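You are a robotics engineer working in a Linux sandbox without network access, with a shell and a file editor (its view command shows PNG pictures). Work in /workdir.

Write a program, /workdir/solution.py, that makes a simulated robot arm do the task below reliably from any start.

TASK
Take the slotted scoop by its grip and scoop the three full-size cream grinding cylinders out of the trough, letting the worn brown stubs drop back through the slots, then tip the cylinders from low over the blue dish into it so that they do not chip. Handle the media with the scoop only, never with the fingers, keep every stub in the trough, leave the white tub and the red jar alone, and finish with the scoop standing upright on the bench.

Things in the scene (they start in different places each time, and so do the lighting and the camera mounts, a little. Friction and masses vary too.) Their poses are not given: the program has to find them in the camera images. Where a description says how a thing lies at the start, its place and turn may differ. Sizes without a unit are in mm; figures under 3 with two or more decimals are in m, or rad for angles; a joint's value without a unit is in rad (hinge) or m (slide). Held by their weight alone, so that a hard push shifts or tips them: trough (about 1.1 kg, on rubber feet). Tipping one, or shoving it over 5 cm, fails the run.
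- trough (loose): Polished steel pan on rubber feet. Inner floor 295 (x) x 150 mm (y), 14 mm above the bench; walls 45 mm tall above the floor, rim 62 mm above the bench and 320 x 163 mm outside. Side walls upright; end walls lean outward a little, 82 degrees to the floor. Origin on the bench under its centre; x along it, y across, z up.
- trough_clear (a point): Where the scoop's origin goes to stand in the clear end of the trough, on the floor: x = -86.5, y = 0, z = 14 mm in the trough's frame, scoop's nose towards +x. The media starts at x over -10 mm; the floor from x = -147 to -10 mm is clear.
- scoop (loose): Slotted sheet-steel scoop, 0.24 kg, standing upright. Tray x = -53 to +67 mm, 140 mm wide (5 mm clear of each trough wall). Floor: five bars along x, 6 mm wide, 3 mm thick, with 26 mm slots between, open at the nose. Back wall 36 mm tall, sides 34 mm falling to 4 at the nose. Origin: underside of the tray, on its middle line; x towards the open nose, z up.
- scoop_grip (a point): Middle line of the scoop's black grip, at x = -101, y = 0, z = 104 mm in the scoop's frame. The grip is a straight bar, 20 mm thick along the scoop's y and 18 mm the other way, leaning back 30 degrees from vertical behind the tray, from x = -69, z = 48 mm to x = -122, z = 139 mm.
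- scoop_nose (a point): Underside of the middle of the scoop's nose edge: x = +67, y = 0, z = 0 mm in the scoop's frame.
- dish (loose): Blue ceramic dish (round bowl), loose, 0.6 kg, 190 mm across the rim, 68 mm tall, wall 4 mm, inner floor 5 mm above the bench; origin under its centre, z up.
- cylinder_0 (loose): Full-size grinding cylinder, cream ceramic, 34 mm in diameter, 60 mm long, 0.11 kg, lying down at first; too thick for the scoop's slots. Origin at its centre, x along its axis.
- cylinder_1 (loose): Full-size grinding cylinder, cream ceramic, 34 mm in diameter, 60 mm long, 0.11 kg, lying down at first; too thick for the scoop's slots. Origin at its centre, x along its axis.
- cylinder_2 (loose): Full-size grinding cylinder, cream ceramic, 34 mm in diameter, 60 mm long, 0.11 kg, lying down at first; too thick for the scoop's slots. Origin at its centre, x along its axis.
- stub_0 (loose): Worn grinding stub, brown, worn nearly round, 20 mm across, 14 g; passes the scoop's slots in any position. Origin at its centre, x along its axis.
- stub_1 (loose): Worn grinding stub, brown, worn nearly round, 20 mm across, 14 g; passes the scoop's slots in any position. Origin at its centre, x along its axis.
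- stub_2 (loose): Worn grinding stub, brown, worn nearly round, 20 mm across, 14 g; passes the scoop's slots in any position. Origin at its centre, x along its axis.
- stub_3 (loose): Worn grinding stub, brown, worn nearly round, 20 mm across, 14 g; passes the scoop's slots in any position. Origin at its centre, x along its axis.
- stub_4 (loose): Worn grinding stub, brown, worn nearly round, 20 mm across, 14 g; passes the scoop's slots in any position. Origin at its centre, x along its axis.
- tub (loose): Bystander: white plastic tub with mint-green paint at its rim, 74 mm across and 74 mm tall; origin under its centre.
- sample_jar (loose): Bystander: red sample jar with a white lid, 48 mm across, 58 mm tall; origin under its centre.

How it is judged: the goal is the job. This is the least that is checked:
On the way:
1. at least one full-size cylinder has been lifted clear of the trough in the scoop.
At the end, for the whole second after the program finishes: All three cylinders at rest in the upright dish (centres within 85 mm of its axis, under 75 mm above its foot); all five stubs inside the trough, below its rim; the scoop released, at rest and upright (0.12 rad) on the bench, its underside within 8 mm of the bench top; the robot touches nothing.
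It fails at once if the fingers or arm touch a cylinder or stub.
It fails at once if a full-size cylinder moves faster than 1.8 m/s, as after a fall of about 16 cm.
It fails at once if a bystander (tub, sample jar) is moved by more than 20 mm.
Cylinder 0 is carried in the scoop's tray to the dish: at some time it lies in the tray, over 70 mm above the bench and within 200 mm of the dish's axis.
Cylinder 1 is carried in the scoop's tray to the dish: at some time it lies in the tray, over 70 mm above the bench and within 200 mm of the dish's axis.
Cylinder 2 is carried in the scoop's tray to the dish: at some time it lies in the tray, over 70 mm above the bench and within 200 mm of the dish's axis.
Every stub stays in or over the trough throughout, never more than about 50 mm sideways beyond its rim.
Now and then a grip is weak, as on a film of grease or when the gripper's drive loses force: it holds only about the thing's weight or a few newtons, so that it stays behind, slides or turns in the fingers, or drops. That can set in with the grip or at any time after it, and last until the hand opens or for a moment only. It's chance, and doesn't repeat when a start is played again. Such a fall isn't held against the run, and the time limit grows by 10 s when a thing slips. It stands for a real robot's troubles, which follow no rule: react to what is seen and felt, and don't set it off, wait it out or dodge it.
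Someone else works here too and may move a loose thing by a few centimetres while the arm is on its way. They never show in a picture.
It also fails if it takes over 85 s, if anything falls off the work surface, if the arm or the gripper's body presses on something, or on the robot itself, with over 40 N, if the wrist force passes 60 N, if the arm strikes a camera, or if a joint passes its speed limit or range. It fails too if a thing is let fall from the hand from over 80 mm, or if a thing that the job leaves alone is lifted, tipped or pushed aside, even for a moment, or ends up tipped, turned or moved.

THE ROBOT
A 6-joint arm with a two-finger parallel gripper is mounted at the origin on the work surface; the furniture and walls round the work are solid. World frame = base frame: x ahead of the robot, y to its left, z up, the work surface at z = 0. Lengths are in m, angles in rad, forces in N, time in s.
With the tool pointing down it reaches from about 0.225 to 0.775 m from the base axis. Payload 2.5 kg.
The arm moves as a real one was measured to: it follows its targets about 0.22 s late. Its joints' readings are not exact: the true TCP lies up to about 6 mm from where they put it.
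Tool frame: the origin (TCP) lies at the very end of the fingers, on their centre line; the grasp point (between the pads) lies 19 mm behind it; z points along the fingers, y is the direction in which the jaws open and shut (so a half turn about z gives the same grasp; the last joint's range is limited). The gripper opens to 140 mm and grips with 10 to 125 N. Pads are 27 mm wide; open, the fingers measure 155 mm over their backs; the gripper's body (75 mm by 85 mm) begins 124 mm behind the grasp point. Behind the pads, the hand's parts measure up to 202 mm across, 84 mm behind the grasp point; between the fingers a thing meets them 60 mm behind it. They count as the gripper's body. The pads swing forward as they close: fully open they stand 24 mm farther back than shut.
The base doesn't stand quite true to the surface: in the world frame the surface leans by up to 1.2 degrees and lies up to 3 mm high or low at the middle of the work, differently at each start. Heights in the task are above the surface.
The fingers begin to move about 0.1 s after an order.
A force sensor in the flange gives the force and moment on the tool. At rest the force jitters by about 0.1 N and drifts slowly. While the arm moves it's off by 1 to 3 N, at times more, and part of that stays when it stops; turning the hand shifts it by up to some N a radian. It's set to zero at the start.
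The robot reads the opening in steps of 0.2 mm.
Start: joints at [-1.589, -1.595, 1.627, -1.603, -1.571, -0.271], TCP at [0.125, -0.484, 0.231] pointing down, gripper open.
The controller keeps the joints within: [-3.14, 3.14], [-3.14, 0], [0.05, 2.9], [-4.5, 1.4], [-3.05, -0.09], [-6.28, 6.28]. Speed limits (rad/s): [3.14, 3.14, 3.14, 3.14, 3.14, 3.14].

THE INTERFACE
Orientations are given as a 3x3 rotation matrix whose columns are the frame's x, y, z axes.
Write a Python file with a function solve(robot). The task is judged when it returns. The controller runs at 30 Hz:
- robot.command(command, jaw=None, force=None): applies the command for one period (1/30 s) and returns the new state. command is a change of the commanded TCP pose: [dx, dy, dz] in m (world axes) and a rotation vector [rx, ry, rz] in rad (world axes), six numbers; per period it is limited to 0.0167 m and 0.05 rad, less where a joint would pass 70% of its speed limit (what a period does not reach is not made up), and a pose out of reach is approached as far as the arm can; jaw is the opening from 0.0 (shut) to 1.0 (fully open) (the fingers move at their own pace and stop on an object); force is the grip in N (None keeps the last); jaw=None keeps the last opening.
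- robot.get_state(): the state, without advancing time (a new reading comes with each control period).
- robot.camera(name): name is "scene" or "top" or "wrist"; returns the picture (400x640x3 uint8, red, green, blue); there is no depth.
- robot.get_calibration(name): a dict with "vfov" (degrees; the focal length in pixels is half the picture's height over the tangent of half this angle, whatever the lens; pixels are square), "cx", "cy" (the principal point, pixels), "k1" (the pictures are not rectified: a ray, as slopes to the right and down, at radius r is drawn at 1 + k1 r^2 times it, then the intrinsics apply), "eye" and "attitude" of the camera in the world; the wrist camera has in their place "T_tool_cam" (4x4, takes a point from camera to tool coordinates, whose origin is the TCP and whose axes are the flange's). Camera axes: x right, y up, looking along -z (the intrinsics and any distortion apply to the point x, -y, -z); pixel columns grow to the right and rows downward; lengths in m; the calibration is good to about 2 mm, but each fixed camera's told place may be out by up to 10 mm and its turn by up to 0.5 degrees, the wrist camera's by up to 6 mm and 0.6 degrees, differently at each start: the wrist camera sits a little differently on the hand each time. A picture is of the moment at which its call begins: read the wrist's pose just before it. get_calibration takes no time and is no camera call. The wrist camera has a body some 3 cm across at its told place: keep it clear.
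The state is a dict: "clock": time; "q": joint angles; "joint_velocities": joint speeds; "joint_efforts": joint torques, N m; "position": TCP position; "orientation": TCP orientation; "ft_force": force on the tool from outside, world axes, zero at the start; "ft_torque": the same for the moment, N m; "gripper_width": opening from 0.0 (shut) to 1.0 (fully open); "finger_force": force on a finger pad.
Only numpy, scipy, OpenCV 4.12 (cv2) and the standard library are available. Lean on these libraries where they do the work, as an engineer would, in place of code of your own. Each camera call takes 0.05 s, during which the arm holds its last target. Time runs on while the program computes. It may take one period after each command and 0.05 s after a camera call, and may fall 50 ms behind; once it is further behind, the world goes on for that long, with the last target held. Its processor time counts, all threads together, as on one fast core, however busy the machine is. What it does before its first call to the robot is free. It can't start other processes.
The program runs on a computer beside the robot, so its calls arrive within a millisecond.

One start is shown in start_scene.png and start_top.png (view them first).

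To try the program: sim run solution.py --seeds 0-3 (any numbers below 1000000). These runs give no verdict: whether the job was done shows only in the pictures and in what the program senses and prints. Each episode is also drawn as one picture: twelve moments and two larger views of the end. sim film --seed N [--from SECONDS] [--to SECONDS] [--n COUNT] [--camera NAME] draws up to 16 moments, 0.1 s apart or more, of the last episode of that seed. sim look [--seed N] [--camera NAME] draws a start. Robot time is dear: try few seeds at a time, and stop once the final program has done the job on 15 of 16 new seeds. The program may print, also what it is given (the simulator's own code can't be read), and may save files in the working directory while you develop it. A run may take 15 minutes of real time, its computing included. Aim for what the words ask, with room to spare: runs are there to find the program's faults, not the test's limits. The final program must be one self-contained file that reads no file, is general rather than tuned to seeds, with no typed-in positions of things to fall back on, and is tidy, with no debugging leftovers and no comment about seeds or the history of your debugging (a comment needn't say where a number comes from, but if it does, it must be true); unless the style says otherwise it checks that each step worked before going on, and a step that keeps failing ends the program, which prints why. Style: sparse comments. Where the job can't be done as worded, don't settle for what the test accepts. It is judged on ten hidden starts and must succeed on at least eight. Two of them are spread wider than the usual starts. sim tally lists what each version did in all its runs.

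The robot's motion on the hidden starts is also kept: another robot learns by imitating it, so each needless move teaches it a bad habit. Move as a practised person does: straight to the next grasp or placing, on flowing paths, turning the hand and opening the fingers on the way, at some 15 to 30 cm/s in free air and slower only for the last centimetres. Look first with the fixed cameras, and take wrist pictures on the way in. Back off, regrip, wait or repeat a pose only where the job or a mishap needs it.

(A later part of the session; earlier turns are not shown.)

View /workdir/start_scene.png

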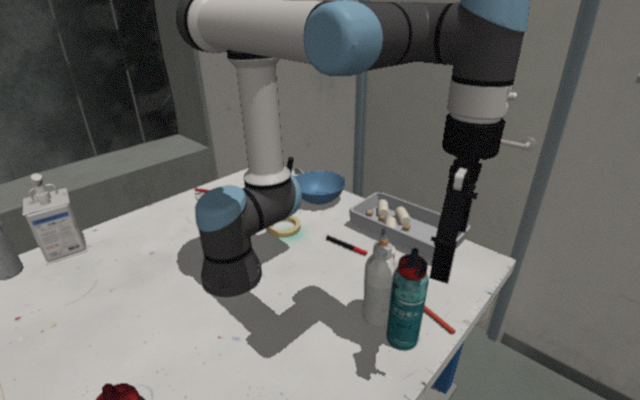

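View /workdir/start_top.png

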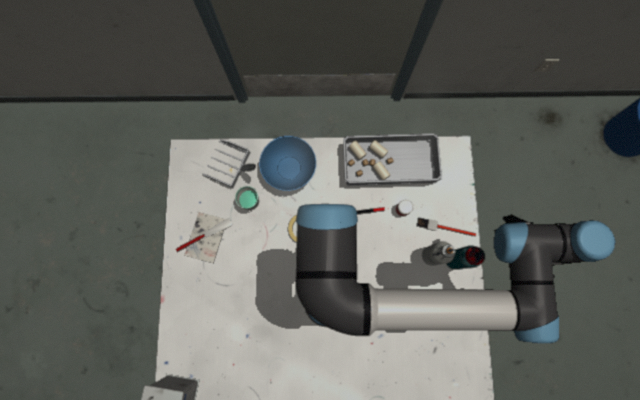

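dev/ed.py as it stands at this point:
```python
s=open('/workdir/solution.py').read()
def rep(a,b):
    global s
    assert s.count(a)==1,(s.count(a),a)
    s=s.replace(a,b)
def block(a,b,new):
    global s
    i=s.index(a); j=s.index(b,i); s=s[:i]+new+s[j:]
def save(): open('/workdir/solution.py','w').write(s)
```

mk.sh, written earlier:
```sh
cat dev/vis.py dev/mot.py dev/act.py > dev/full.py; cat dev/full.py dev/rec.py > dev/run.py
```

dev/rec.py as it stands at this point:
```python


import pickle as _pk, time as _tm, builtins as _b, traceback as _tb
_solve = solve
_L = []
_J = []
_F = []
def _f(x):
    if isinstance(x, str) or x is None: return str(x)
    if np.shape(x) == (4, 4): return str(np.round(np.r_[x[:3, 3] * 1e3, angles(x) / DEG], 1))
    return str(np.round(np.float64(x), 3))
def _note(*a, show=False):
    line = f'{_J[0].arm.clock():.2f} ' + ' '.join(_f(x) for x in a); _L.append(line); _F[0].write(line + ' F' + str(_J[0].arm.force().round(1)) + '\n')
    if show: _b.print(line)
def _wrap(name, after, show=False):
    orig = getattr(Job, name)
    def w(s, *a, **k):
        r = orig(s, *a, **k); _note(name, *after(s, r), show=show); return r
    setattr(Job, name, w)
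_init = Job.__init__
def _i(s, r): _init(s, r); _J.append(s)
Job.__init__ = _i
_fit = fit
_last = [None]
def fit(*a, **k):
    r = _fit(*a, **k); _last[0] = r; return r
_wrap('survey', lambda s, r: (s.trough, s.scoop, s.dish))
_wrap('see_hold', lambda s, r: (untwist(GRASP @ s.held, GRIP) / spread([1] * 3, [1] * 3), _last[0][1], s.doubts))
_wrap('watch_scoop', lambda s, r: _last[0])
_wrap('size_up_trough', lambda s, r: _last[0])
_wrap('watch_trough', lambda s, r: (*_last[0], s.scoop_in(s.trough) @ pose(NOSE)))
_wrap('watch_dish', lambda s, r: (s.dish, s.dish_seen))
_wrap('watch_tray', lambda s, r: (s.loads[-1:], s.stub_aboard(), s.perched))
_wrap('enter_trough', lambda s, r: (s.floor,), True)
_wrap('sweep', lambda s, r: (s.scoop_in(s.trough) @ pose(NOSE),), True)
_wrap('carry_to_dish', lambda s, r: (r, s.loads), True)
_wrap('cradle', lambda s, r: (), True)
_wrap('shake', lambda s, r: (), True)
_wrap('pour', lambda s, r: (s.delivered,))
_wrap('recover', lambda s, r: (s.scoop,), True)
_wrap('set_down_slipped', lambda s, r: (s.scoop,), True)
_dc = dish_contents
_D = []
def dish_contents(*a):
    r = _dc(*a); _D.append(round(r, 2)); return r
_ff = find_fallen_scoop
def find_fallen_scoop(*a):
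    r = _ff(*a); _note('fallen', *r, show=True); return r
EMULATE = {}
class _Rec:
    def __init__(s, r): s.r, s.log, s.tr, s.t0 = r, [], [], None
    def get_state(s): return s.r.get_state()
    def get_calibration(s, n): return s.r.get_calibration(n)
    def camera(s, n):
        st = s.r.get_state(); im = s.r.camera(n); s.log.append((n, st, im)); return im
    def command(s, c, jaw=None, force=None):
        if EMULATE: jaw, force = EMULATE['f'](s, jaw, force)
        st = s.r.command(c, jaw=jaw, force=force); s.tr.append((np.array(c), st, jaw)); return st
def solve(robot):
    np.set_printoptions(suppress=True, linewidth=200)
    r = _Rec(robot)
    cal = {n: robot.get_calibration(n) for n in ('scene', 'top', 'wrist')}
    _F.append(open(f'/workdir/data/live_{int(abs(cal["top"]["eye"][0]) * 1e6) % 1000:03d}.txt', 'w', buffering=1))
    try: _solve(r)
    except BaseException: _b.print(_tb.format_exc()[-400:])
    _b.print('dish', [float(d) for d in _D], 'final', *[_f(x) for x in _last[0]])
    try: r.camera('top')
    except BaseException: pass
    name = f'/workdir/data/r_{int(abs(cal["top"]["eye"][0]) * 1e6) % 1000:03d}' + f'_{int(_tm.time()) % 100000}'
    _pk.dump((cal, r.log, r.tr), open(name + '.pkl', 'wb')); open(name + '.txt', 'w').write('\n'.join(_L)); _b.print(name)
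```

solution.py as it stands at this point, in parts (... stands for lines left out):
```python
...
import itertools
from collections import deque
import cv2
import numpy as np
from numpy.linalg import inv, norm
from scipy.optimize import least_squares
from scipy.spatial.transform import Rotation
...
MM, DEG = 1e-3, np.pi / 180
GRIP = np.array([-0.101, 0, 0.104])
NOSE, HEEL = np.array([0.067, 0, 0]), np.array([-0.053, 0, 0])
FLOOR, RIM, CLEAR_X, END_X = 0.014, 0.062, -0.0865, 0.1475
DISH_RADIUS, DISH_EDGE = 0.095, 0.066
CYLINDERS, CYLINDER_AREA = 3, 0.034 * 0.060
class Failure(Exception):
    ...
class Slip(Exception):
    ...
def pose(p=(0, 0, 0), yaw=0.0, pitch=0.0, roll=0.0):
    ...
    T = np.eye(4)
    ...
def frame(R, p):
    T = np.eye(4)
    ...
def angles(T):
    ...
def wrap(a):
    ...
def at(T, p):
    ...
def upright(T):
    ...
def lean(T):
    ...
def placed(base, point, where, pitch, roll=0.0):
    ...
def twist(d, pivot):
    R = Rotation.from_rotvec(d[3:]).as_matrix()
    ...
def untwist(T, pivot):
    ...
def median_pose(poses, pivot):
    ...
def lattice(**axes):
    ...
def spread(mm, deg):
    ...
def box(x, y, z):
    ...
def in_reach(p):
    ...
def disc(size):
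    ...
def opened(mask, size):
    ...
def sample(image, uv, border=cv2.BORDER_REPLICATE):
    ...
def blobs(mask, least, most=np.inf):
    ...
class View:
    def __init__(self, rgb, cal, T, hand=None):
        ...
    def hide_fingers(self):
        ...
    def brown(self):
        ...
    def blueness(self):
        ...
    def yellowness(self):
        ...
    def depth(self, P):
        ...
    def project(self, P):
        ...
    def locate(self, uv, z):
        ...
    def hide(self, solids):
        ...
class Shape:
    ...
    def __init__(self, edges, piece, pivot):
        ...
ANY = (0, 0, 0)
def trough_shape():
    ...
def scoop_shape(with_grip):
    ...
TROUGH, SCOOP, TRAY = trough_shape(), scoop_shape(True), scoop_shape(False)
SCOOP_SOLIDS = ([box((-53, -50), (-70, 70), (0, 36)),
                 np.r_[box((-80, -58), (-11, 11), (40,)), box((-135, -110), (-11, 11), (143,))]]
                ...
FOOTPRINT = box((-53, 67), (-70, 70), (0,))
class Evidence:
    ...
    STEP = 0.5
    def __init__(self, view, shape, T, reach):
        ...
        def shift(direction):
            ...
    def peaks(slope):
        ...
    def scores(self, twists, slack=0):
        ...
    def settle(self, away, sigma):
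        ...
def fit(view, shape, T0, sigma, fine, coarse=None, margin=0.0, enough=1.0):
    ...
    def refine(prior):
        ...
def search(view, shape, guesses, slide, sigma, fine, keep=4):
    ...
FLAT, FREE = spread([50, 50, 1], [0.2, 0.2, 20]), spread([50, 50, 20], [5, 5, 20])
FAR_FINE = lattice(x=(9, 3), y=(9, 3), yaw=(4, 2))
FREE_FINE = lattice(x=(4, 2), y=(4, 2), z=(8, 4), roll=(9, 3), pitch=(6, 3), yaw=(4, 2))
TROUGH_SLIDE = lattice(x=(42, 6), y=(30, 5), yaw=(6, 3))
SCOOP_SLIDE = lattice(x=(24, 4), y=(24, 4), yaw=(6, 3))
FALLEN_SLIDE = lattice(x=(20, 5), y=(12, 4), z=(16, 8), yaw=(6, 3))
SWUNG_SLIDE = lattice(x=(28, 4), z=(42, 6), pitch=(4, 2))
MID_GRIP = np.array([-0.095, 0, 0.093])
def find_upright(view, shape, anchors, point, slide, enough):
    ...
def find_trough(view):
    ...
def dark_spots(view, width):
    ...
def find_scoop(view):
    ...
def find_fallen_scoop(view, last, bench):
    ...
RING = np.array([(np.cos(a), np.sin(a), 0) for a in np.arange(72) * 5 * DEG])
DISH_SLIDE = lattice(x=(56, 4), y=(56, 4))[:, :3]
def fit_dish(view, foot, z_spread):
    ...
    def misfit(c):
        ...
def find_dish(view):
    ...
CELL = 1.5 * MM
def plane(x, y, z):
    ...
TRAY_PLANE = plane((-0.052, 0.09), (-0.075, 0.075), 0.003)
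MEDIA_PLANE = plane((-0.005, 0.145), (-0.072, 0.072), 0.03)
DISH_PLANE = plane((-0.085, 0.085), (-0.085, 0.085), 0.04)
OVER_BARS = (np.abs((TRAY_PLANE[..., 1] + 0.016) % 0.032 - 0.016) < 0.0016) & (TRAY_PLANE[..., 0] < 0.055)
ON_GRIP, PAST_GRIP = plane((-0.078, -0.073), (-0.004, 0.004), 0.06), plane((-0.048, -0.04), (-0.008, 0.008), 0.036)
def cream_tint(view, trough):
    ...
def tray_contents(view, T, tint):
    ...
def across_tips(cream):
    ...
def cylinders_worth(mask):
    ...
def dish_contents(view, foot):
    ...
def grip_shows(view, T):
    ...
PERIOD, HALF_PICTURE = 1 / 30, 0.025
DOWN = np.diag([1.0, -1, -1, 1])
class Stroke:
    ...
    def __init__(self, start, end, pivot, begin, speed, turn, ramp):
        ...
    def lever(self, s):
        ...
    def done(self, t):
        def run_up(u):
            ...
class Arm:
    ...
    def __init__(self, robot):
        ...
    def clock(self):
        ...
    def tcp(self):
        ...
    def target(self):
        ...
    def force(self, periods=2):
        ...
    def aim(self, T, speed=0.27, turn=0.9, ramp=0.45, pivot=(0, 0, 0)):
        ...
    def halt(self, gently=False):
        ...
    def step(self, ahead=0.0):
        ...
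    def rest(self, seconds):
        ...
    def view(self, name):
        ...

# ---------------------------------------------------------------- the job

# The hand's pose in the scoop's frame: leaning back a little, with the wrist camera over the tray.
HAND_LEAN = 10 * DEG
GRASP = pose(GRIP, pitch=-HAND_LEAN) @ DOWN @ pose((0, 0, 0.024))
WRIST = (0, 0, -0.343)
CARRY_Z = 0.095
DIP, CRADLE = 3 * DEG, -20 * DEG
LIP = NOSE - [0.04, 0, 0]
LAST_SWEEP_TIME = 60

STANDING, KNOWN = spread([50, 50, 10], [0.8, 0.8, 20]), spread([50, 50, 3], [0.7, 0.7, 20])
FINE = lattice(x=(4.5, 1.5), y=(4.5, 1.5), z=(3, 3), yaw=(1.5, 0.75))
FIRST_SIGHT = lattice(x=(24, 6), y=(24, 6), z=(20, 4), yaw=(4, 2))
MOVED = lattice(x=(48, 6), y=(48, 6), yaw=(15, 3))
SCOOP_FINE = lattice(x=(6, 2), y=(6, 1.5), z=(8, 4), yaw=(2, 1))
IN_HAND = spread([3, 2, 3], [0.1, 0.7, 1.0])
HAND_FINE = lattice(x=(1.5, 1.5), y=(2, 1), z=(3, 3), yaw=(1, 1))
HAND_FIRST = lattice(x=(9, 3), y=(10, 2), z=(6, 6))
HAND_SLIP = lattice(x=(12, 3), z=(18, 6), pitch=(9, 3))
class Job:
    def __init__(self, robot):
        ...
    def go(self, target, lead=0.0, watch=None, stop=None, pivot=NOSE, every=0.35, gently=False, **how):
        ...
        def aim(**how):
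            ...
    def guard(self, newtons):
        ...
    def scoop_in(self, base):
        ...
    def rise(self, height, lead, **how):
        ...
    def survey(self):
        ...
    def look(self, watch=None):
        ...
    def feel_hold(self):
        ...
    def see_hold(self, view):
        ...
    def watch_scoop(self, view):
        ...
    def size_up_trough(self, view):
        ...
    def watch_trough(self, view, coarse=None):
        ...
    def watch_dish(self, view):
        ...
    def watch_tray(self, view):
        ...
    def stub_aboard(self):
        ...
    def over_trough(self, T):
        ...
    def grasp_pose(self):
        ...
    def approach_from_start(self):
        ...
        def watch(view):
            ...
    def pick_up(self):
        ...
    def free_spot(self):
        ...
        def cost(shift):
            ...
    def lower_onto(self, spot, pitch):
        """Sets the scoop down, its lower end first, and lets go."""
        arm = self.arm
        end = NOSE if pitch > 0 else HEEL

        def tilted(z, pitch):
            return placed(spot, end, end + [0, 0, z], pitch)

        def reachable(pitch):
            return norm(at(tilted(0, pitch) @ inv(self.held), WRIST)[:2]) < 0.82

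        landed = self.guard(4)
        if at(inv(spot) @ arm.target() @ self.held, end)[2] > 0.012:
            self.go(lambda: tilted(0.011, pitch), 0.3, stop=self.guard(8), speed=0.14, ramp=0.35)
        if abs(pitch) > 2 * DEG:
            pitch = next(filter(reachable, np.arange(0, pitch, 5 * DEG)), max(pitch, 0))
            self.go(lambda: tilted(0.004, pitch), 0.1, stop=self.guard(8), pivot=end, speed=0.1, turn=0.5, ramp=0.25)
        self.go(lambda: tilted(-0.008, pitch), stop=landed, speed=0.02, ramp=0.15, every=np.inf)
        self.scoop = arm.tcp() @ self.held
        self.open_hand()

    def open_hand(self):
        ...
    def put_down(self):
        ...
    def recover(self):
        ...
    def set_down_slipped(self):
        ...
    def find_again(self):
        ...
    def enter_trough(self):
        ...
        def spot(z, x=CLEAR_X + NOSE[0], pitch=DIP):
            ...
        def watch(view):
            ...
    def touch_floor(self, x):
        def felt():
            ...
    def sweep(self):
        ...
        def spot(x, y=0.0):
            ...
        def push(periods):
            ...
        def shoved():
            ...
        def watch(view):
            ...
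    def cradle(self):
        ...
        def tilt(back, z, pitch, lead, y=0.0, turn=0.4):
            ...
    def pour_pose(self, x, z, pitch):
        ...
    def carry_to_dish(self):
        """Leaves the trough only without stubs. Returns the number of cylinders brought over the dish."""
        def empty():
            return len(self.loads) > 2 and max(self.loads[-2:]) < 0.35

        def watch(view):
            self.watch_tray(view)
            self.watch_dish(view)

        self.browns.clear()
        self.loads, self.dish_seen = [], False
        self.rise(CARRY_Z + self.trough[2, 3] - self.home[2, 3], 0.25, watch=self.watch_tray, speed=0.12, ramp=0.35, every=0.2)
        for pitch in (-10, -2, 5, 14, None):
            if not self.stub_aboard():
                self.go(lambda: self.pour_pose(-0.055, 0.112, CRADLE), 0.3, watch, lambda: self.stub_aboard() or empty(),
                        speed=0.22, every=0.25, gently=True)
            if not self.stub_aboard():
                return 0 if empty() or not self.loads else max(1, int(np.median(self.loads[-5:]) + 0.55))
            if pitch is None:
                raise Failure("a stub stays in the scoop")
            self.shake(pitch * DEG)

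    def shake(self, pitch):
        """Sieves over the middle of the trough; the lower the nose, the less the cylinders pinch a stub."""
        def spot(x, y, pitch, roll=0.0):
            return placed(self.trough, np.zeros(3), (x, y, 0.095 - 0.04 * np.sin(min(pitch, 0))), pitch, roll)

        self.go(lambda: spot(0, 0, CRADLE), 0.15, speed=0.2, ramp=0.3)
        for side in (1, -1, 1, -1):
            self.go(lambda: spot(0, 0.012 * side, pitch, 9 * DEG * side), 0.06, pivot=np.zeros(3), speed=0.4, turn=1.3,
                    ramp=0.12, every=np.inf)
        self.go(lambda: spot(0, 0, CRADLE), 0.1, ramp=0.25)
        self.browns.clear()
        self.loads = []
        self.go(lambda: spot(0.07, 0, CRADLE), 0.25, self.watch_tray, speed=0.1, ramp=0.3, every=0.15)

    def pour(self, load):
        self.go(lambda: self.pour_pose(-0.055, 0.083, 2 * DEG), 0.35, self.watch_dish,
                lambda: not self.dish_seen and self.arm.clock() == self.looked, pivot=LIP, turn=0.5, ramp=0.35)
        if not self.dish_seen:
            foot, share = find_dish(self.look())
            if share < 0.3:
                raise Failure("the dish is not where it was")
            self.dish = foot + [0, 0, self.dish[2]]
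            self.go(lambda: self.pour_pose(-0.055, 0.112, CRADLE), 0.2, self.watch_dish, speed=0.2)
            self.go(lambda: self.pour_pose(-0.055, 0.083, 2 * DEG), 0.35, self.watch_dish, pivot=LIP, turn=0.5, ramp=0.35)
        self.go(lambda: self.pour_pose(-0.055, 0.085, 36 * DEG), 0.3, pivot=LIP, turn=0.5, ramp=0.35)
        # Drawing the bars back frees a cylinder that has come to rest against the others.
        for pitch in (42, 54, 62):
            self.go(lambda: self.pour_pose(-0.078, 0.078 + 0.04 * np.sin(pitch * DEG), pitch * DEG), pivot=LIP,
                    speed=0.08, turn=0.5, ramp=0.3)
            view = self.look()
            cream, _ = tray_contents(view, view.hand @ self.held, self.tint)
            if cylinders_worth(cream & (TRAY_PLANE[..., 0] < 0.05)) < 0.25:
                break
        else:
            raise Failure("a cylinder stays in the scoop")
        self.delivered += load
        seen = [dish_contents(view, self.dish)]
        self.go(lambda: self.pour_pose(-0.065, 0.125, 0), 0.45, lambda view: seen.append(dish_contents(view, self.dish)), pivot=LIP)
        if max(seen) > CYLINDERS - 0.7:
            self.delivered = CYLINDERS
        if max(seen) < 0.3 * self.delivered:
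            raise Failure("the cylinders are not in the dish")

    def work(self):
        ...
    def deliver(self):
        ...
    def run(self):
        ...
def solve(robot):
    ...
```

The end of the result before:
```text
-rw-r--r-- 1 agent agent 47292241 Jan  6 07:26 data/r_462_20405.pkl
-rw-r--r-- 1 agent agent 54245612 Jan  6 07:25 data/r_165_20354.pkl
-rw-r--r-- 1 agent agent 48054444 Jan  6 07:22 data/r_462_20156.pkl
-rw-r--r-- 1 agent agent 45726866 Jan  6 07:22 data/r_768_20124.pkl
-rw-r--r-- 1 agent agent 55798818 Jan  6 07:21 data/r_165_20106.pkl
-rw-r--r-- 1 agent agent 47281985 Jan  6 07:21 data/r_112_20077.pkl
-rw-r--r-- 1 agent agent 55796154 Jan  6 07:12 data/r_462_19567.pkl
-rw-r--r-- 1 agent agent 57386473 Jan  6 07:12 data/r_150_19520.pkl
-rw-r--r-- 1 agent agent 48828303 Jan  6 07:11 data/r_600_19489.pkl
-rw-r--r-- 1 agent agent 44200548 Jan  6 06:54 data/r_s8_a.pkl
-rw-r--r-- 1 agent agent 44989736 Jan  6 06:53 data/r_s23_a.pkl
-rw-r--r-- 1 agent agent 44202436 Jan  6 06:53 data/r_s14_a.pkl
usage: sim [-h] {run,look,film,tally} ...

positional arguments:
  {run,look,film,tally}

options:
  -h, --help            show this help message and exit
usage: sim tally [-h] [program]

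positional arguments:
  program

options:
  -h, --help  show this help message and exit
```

```bash
cd /workdir && python3 dev/plot.py data/r_165_20106.pkl 12.5 20 18; grep -E "watch_tray|shake|cradle" data/r_165_20106.txt | head -40
```

View /workdir/m.png

```text
11.65 watch_tray [] 0.0 0.0
11.97 watch_tray [] 0.0 0.0
12.28 watch_tray [] 0.0 0.0
12.60 watch_tray [] 0.0 0.0
12.92 watch_tray [] 0.0 0.0
13.00 watch_tray [] 0.0 0.0
13.00 cradle
13.25 watch_tray [] 0.0 0.0
13.50 watch_tray [] 0.0 0.0
13.82 watch_tray [2.33] 0.0 0.0
14.13 watch_tray [2.303] 1.0 0.0
16.57 watch_tray [2.415] 0.0 0.0
16.78 watch_tray [2.43] 0.0 0.0
17.00 watch_tray [2.466] 0.0 0.0
17.22 watch_tray [2.528] 0.0 0.0
17.30 shake
17.53 watch_tray [2.571] 0.0 0.0
17.85 watch_tray [2.612] 0.0 0.0
18.17 watch_tray [2.556] 0.0 0.0
18.48 watch_tray [2.675] 0.0 0.0
18.80 watch_tray [2.729] 0.0 0.0
19.12 watch_tray [2.745] 0.0 0.0
19.43 watch_tray [2.742] 0.0 0.0
19.75 watch_tray [2.758] 0.0 0.0
20.07 watch_tray [2.823] 0.0 0.0
```

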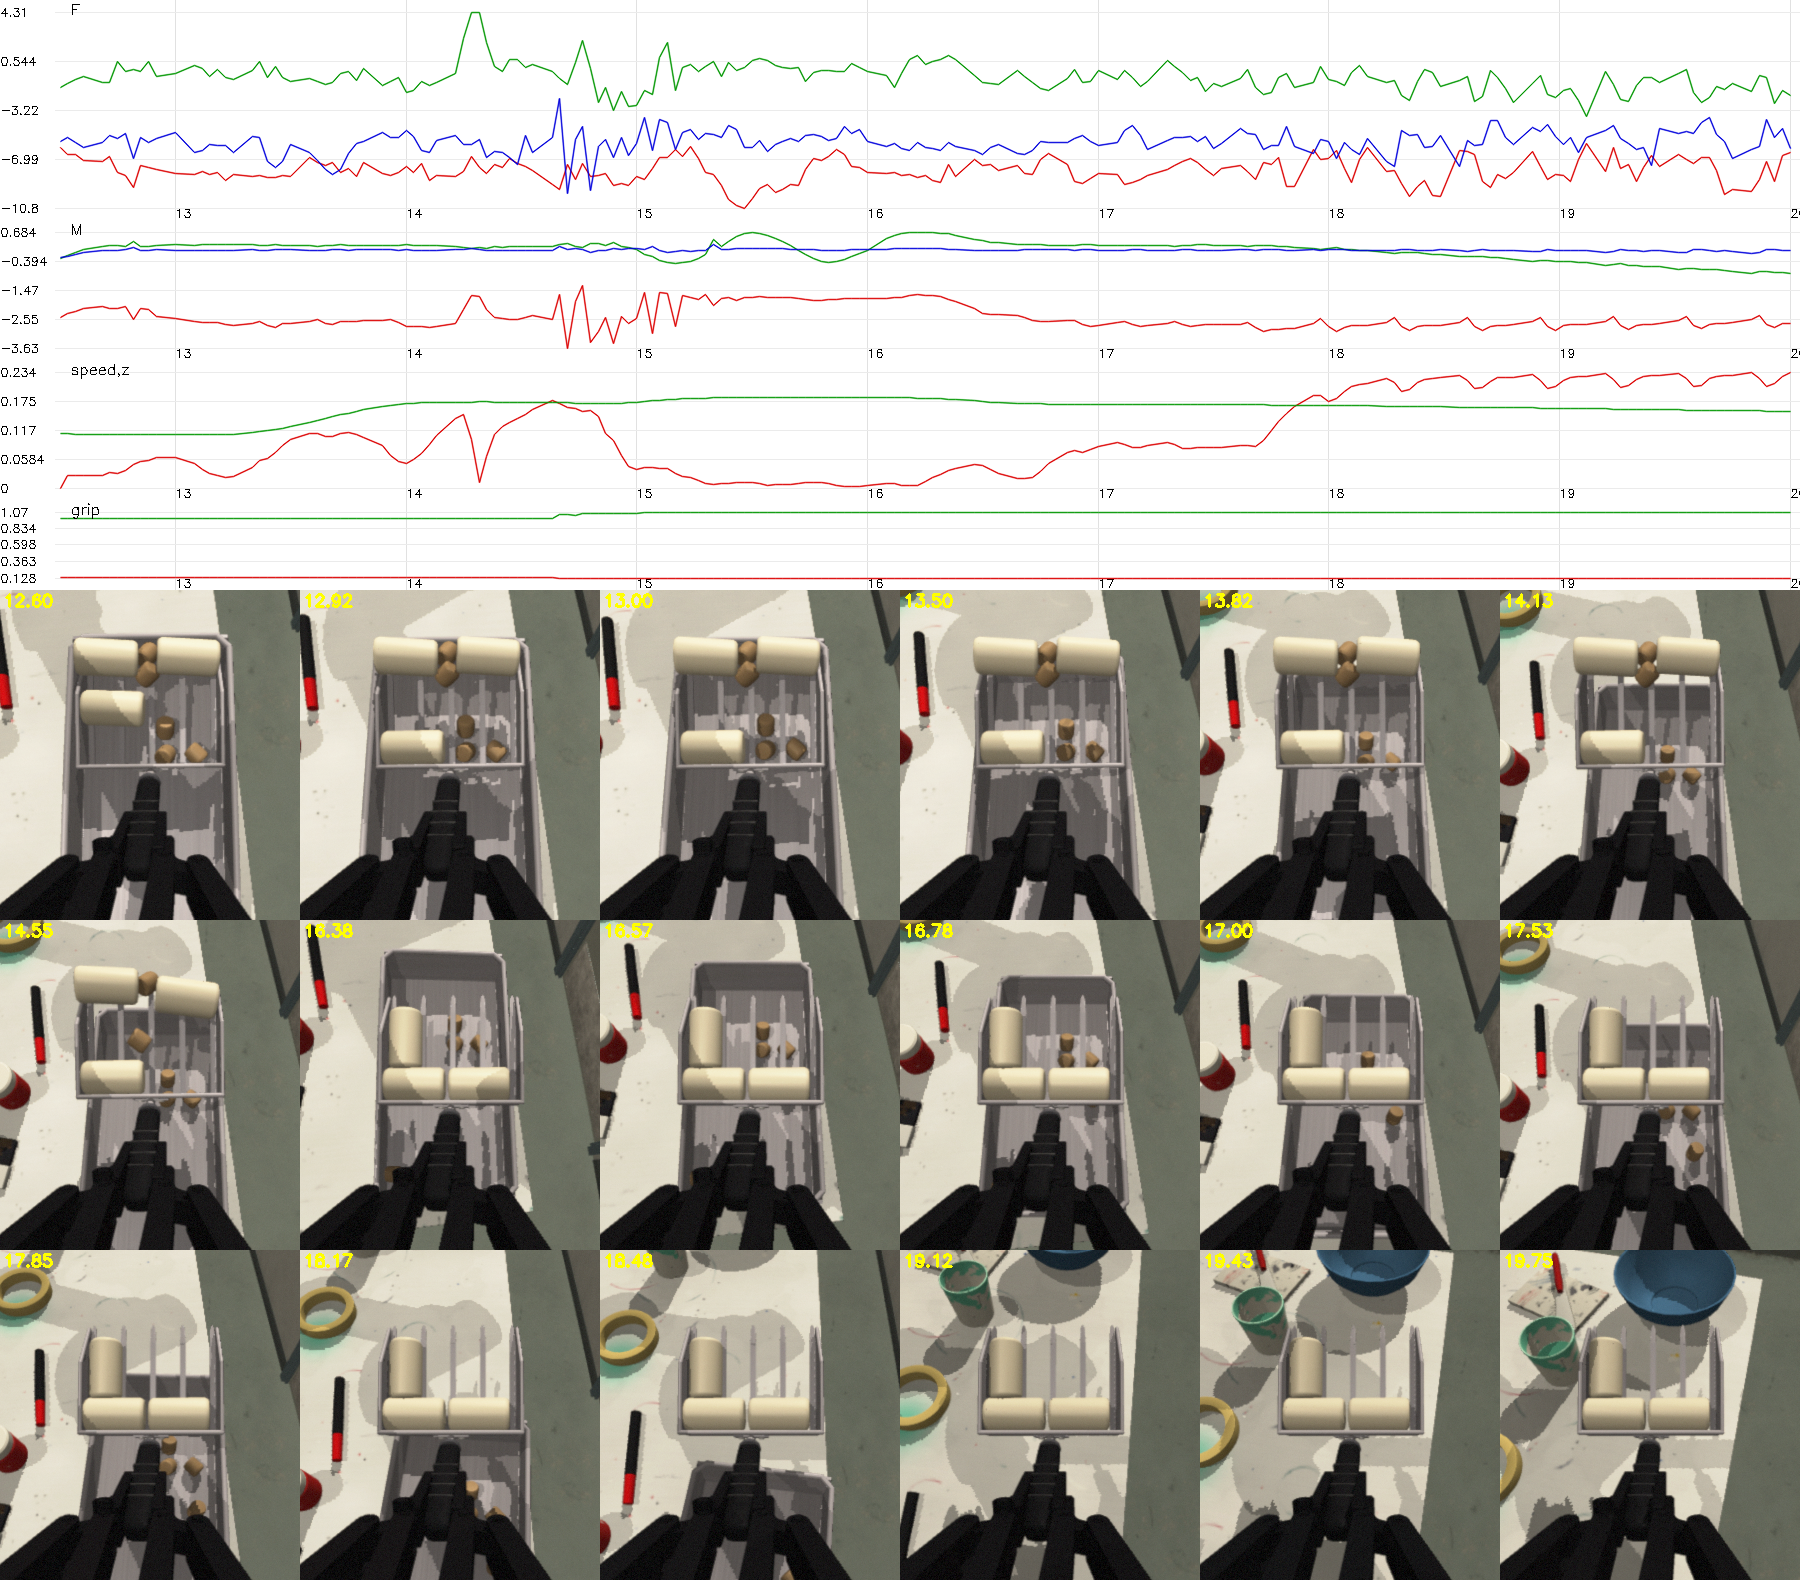

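```bash
cd /workdir && cat > /tmp/e1.py <<'EOF'
import sys; sys.path.insert(0,'dev')
from ed import *
block("        self.browns.clear()\n        self.loads, self.dish_seen = [], False", "    def pour(self, load):", '''        self.browns.clear()
        self.loads, self.dish_seen = [], False
        for pitch in (-8, 3, 12, 22, None):
            if not self.stub_aboard():
                self.rise(CARRY_Z + self.trough[2, 3] - self.home[2, 3], 0.25, watch=self.watch_tray,
                          stop=self.stub_aboard, gently=True, speed=0.12, ramp=0.35, every=0.2)
            if not self.stub_aboard():
                self.go(lambda: self.pour_pose(-0.055, 0.112, CRADLE), 0.3, watch,
                        lambda: self.stub_aboard() or empty(), speed=0.22, every=0.25, gently=True)
            if not self.stub_aboard():
                return 0 if empty() or not self.loads else max(1, int(np.median(self.loads[-5:]) + 0.55))
            if pitch is None:
                raise Failure("a stub stays in the scoop")
            self.sieve(pitch * DEG)

    def sieve(self, pitch):
        """To and fro, low in the trough; the lower the nose, the less the cylinders pinch a stub."""
        def spot(x, pitch, z=SIEVE_Z):
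            end = NOSE if pitch > 0 else HEEL
            return placed(self.trough, end, end + [x, 0, z], pitch)

        height = max(at(self.scoop_in(self.trough), HEEL)[2], RIM + 0.012)
        self.go(lambda: spot(0.02, CRADLE, height), 0.1, self.watch_trough, speed=0.2, ramp=0.35)
        self.go(lambda: spot(0.02, CRADLE), 0.2, stop=self.guard(8), speed=0.08, ramp=0.3)
        self.go(lambda: spot(0.02, pitch), 0.25, pivot=HEEL, turn=0.6, ramp=0.3)
        for x in (0.035, 0.005, 0.035, 0.005):
            self.go(lambda: spot(x, pitch), 0.08, speed=0.25, ramp=0.14, every=np.inf)
        self.go(lambda: spot(0, CRADLE), 0.1, pivot=HEEL, turn=0.7, ramp=0.3)
        self.browns.clear()
        self.loads = []
        self.go(lambda: spot(0.06, CRADLE), 0.2, self.watch_tray, speed=0.1, ramp=0.3, every=0.15)

''')
rep("CARRY_Z = 0.095\n", "CARRY_Z, SIEVE_Z = 0.095, 0.056\n")
rep("stop=landed, speed=0.02,", "stop=landed, speed=0.016,")
save()
EOF
python3 /tmp/e1.py && sed -i "s/_wrap('shake'/_wrap('sieve'/" dev/rec.py && cat > dev/emuA.py <<'EOF'

_sa = Job.stub_aboard; _sv = Job.sieve; _n = [0]
def _sieve(s, p): _n[0] += 1; _sv(s, p)
Job.sieve = _sieve
Job.stub_aboard = lambda s: (_n[0] < 3 and len(s.browns) >= 2) or _sa(s)
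EOF
sh mk.sh && cat dev/run.py dev/emuA.py > dev/runA.py && sim run dev/runA.py --seeds 101
```

```text
seed 101: stopped at 60.98 s: the program stopped with an error, or used up its computing time (60.98 s, 0.06 s of it while the program computed)
  peaks (forces smoothed over 0.04 s; joint_speed as a share of its limit): {'wrist_N': 12.3, 'joint_speed': 0.33}
  printed:
    Traceback (most recent call last):
      File "/workdir/dev/runA.py", line 1221, in solve
        _pk.dump((cal, r.log, r.tr), open(name + '.pkl', 'wb')); open(name + '.txt', 'w').write('\n'.join(_L)); _b.print(name)
        ~~~~~~~~^^^^^^^^^^^^^^^^^^^^^^^^^^^^^^^^^^^^^^^^^^^^^^^
    OSError: [Errno 27] File too large
    8.71 enter_trough 0.011
    11.59 sweep [141.5  -0.2  12.9  -0.    3.3  -0.1]
    15.69 cradle
    20.99 sieve
    25.59 sieve
    30.71 sieve
    34.09 carry_to_dish 1.0 [1.949 2.076 2.017 1.465 2.064 2.18  2.08  1.495 1.48  1.532 0.97  0.956 0.943 0.928 0.926 0.948]
    42.49 enter_trough 0.01
    45.42 sweep [142.4  -0.   11.5   0.    3.2  -0. ]
    49.89 cradle
    53.67 carry_to_dish 2.0 [1.999 1.998 1.996 2.044 2.005 1.978 1.93  1.88  1.894 2.033]
    Done: the cylinders are in the dish and the scoop stands on the bench.
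    dish [0.54, 0.48, 0.54, 1.85, 1.83, 2.3] final [480.9  72.9   4.2  82.7   1.8  -1.2] 0.476 0.955
seed 101 drawn, picture: /workdir/pics/film_20_101.png
1 run
```

View /workdir/pics/film_20_101.png

```bash
cd /workdir && sim tally | tail -2; ls -t data/live* | head -1; sim film --seed 101 --from 11 --to 17 --n 16 --camera wrist;  sim film --seed 101 --from 45 --to 51 --n 16 --camera wrist; sim film --seed 101 --from 17 --to 32 --n 16 --camera wrist
```

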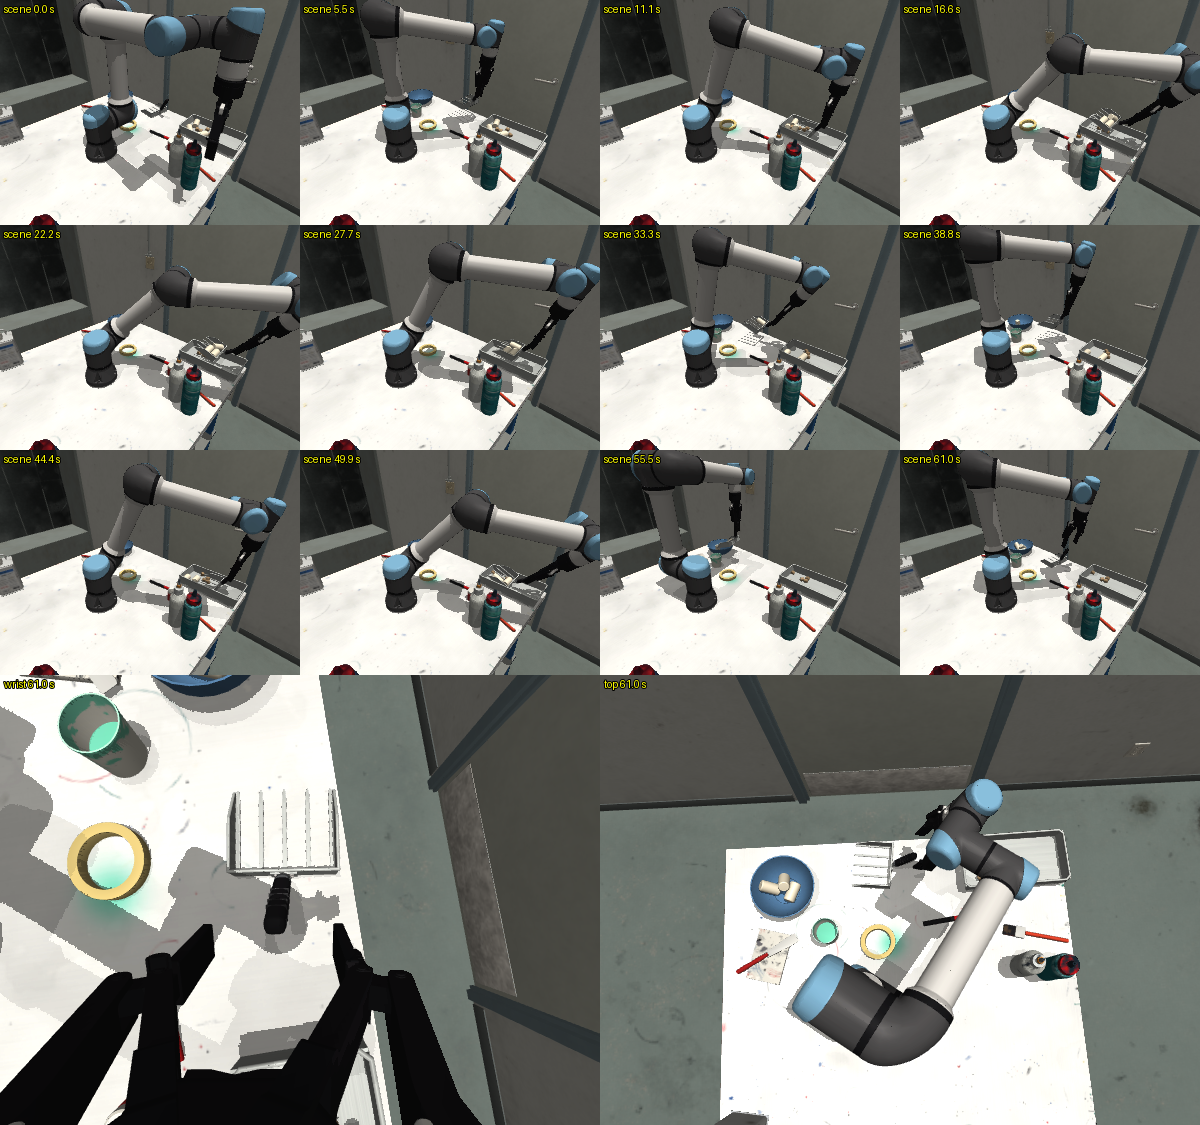

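```text
version 10, dev/runA.py: 1 runs, on seeds 101; peak wrist force 12 N, highest fall 30 mm, largest shift of a thing to be left alone 0 mm
The program as it stands hasn't run.
data/live_710.txt
picture: /workdir/pics/part_4_101.png
picture: /workdir/pics/part_5_101.png
picture: /workdir/pics/part_6_101.png
```

View /workdir/pics/part_4_101.png

View /workdir/pics/part_5_101.png

```bash
cd /workdir && grep -E "watch_tray|cradle|sieve" data/live_710.txt | awk '$1<22 || $1>45'
```

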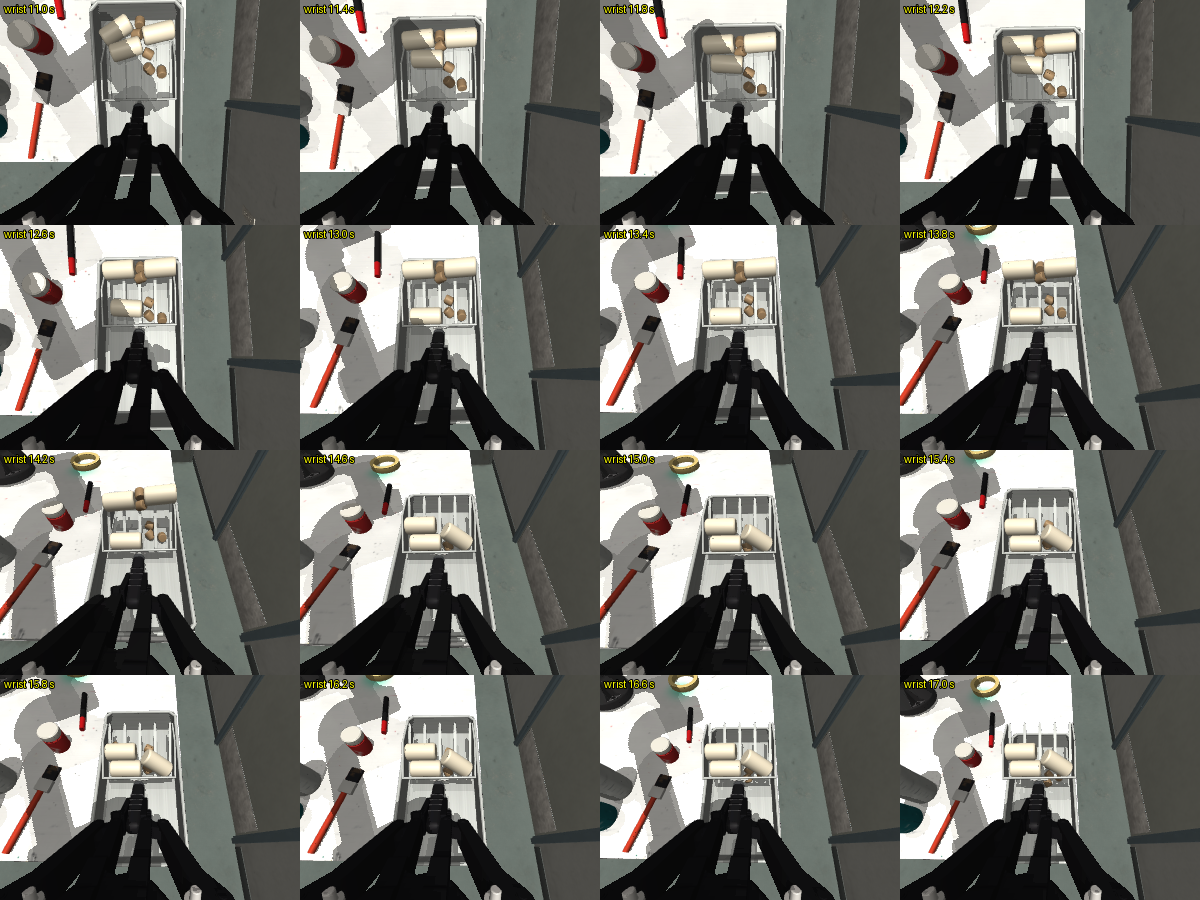

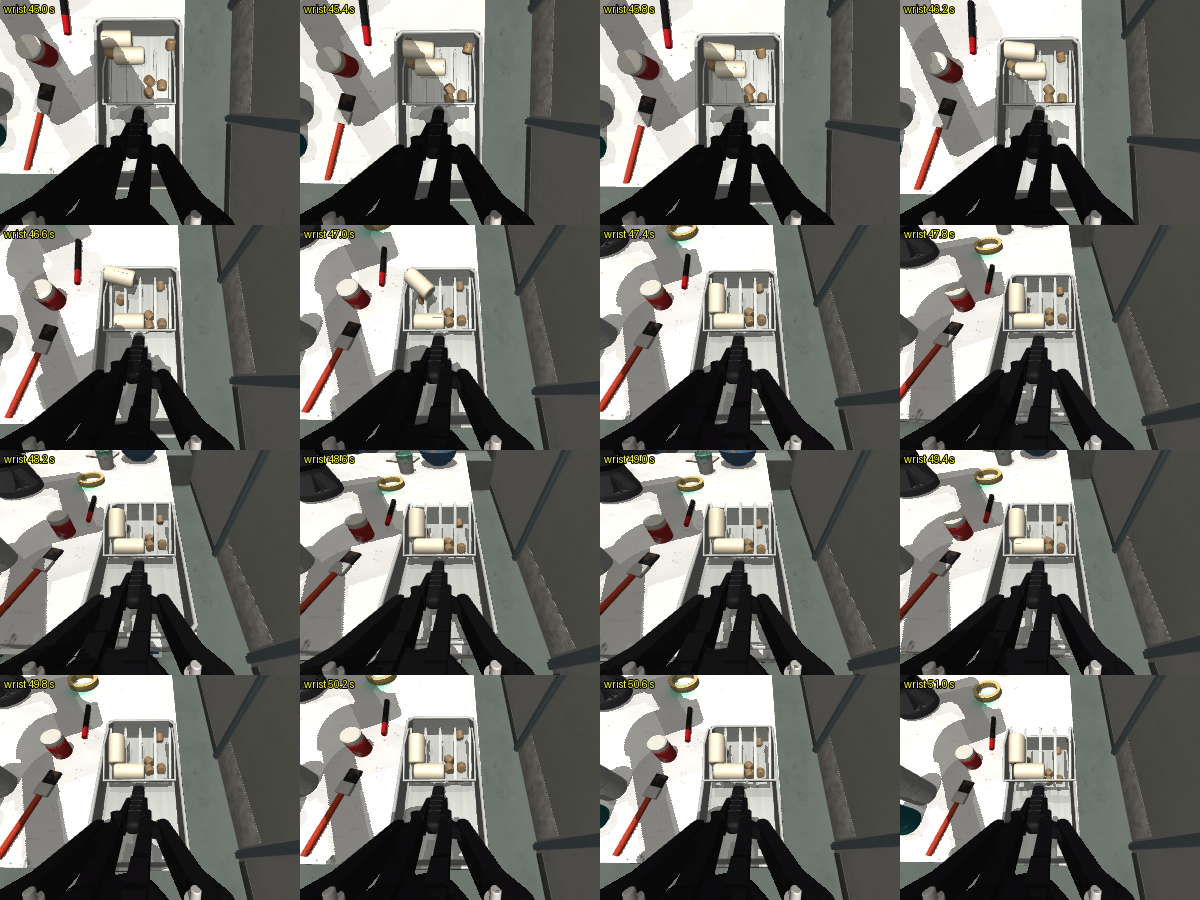

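```text
11.62 watch_tray [] 0.0 1.0 F[  1.5 -11.3   3. ]
11.94 watch_tray [] 0.0 1.0 F[ 0.9 -8.6 -2.2]
12.26 watch_tray [] 0.0 1.0 F[ 1.4 -5.5 -6.1]
12.57 watch_tray [] 0.0 1.0 F[ 1.5 -4.7 -6.9]
12.89 watch_tray [] 0.0 1.0 F[ 1.  -3.9 -6.4]
12.97 watch_tray [] 0.0 1.0 F[ 1.2 -4.5 -7.3]
13.29 watch_tray [] 0.0 1.0 F[ 1.1 -3.4 -6.5]
13.61 watch_tray [] 0.0 1.0 F[ 1.4 -4.6 -6.5]
13.93 watch_tray [] 0.0 0.0 F[ 1.1 -3.6 -6.5]
14.24 watch_tray [] 0.0 0.0 F[ 1.3 -3.4 -7.5]
14.56 watch_tray [] 0.0 0.0 F[ 1.3 -3.6 -5.9]
14.88 watch_tray [] 0.0 0.0 F[ 1.1 -3.6 -6.8]
15.19 watch_tray [] 0.0 0.0 F[ 1.5 -3.5 -8. ]
15.51 watch_tray [] 0.0 0.0 F[ 2.2 -3.3 -6.3]
15.69 watch_tray [] 0.0 0.0 F[ 1.5 -3.7 -7.1]
15.69 cradle F[ 1.5 -3.7 -7.1]
15.94 watch_tray [] 0.0 0.0 F[ 1.  -4.2 -7.1]
16.19 watch_tray [] 0.0 0.0 F[ 1.  -3.9 -7.4]
16.44 watch_tray [3.147] 0.0 0.0 F[ 0.9 -3.7 -7.3]
16.76 watch_tray [3.131] 1.0 0.0 F[ 1.5 -4.7 -6.6]
20.07 watch_tray [3.079] 0.0 0.0 F[ 2.1 -4.5 -6.9]
20.26 watch_tray [2.988] 0.0 0.0 F[ 0.5 -4.5 -6.6]
20.44 watch_tray [3.017] 0.0 0.0 F[ 1.3 -4.3 -6.8]
20.66 watch_tray [3.034] 1.0 0.0 F[ 1.6 -3.8 -7. ]
20.88 watch_tray [3.041] 1.0 0.0 F[ 1.4 -4.4 -7. ]
20.99 sieve F[ 1.7 -4.7 -7. ]
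45.56 watch_tray [0.948] 0.0 1.0 F[ 1.4 -7.4  1. ]
45.88 watch_tray [0.948] 0.0 1.0 F[ 1.3 -4.8 -4.3]
46.19 watch_tray [0.948] 0.0 1.0 F[ 1.4 -3.8 -5.4]
46.51 watch_tray [0.948] 0.0 1.0 F[ 1.6 -3.9 -5.2]
46.79 watch_tray [0.948] 0.0 1.0 F[ 1.  -4.6 -5.3]
47.11 watch_tray [0.948] 0.0 0.0 F[ 2.1 -3.5 -5.7]
47.42 watch_tray [0.948] 0.0 0.0 F[ 1.4 -3.2 -5.1]
47.74 watch_tray [0.948] 0.0 0.0 F[ 1.2 -2.5 -5.9]
48.06 watch_tray [0.948] 0.0 0.0 F[ 1.5 -2.7 -6.2]
48.38 watch_tray [0.948] 0.0 0.0 F[ 1.6 -3.3 -5.9]
48.69 watch_tray [0.948] 0.0 0.0 F[ 1.2 -3.7 -5.9]
49.01 watch_tray [0.948] 0.0 0.0 F[ 1.6 -3.2 -5.8]
49.33 watch_tray [0.948] 0.0 0.0 F[ 1.1 -3.9 -6.6]
49.64 watch_tray [0.948] 0.0 0.0 F[ 1.1 -4.1 -6.5]
49.89 watch_tray [0.948] 0.0 0.0 F[ 1.8 -3.4 -6. ]
49.89 cradle F[ 1.8 -3.4 -6. ]
50.14 watch_tray [] 0.0 0.0 F[ 1.8 -3.8 -5.8]
50.39 watch_tray [] 0.0 0.0 F[ 0.9 -4.9 -8.1]
50.64 watch_tray [1.999] 0.0 0.0 F[ 1.  -3.4 -6.3]
50.96 watch_tray [1.998] 0.0 0.0 F[ 1.3 -4.  -5.2]
51.27 watch_tray [1.996] 0.0 0.0 F[ 1.4 -4.8 -5.8]
51.59 watch_tray [2.044] 0.0 0.0 F[ 0.7 -5.5 -6.2]
51.91 watch_tray [2.005] 0.0 0.0 F[ 1.6 -4.3 -5. ]
52.23 watch_tray [1.978] 0.0 0.0 F[ 1.1 -4.3 -5.5]
52.54 watch_tray [1.93] 0.0 0.0 F[ 3.2 -4.  -6.3]
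52.86 watch_tray [1.88] 0.0 0.0 F[ 1.7 -3.2 -5.4]
53.17 watch_tray [1.894] 0.0 0.0 F[ 1.3 -3.2 -5.8]
53.49 watch_tray [2.033] 0.0 0.0 F[ 2.4 -4.3 -5.4]
```

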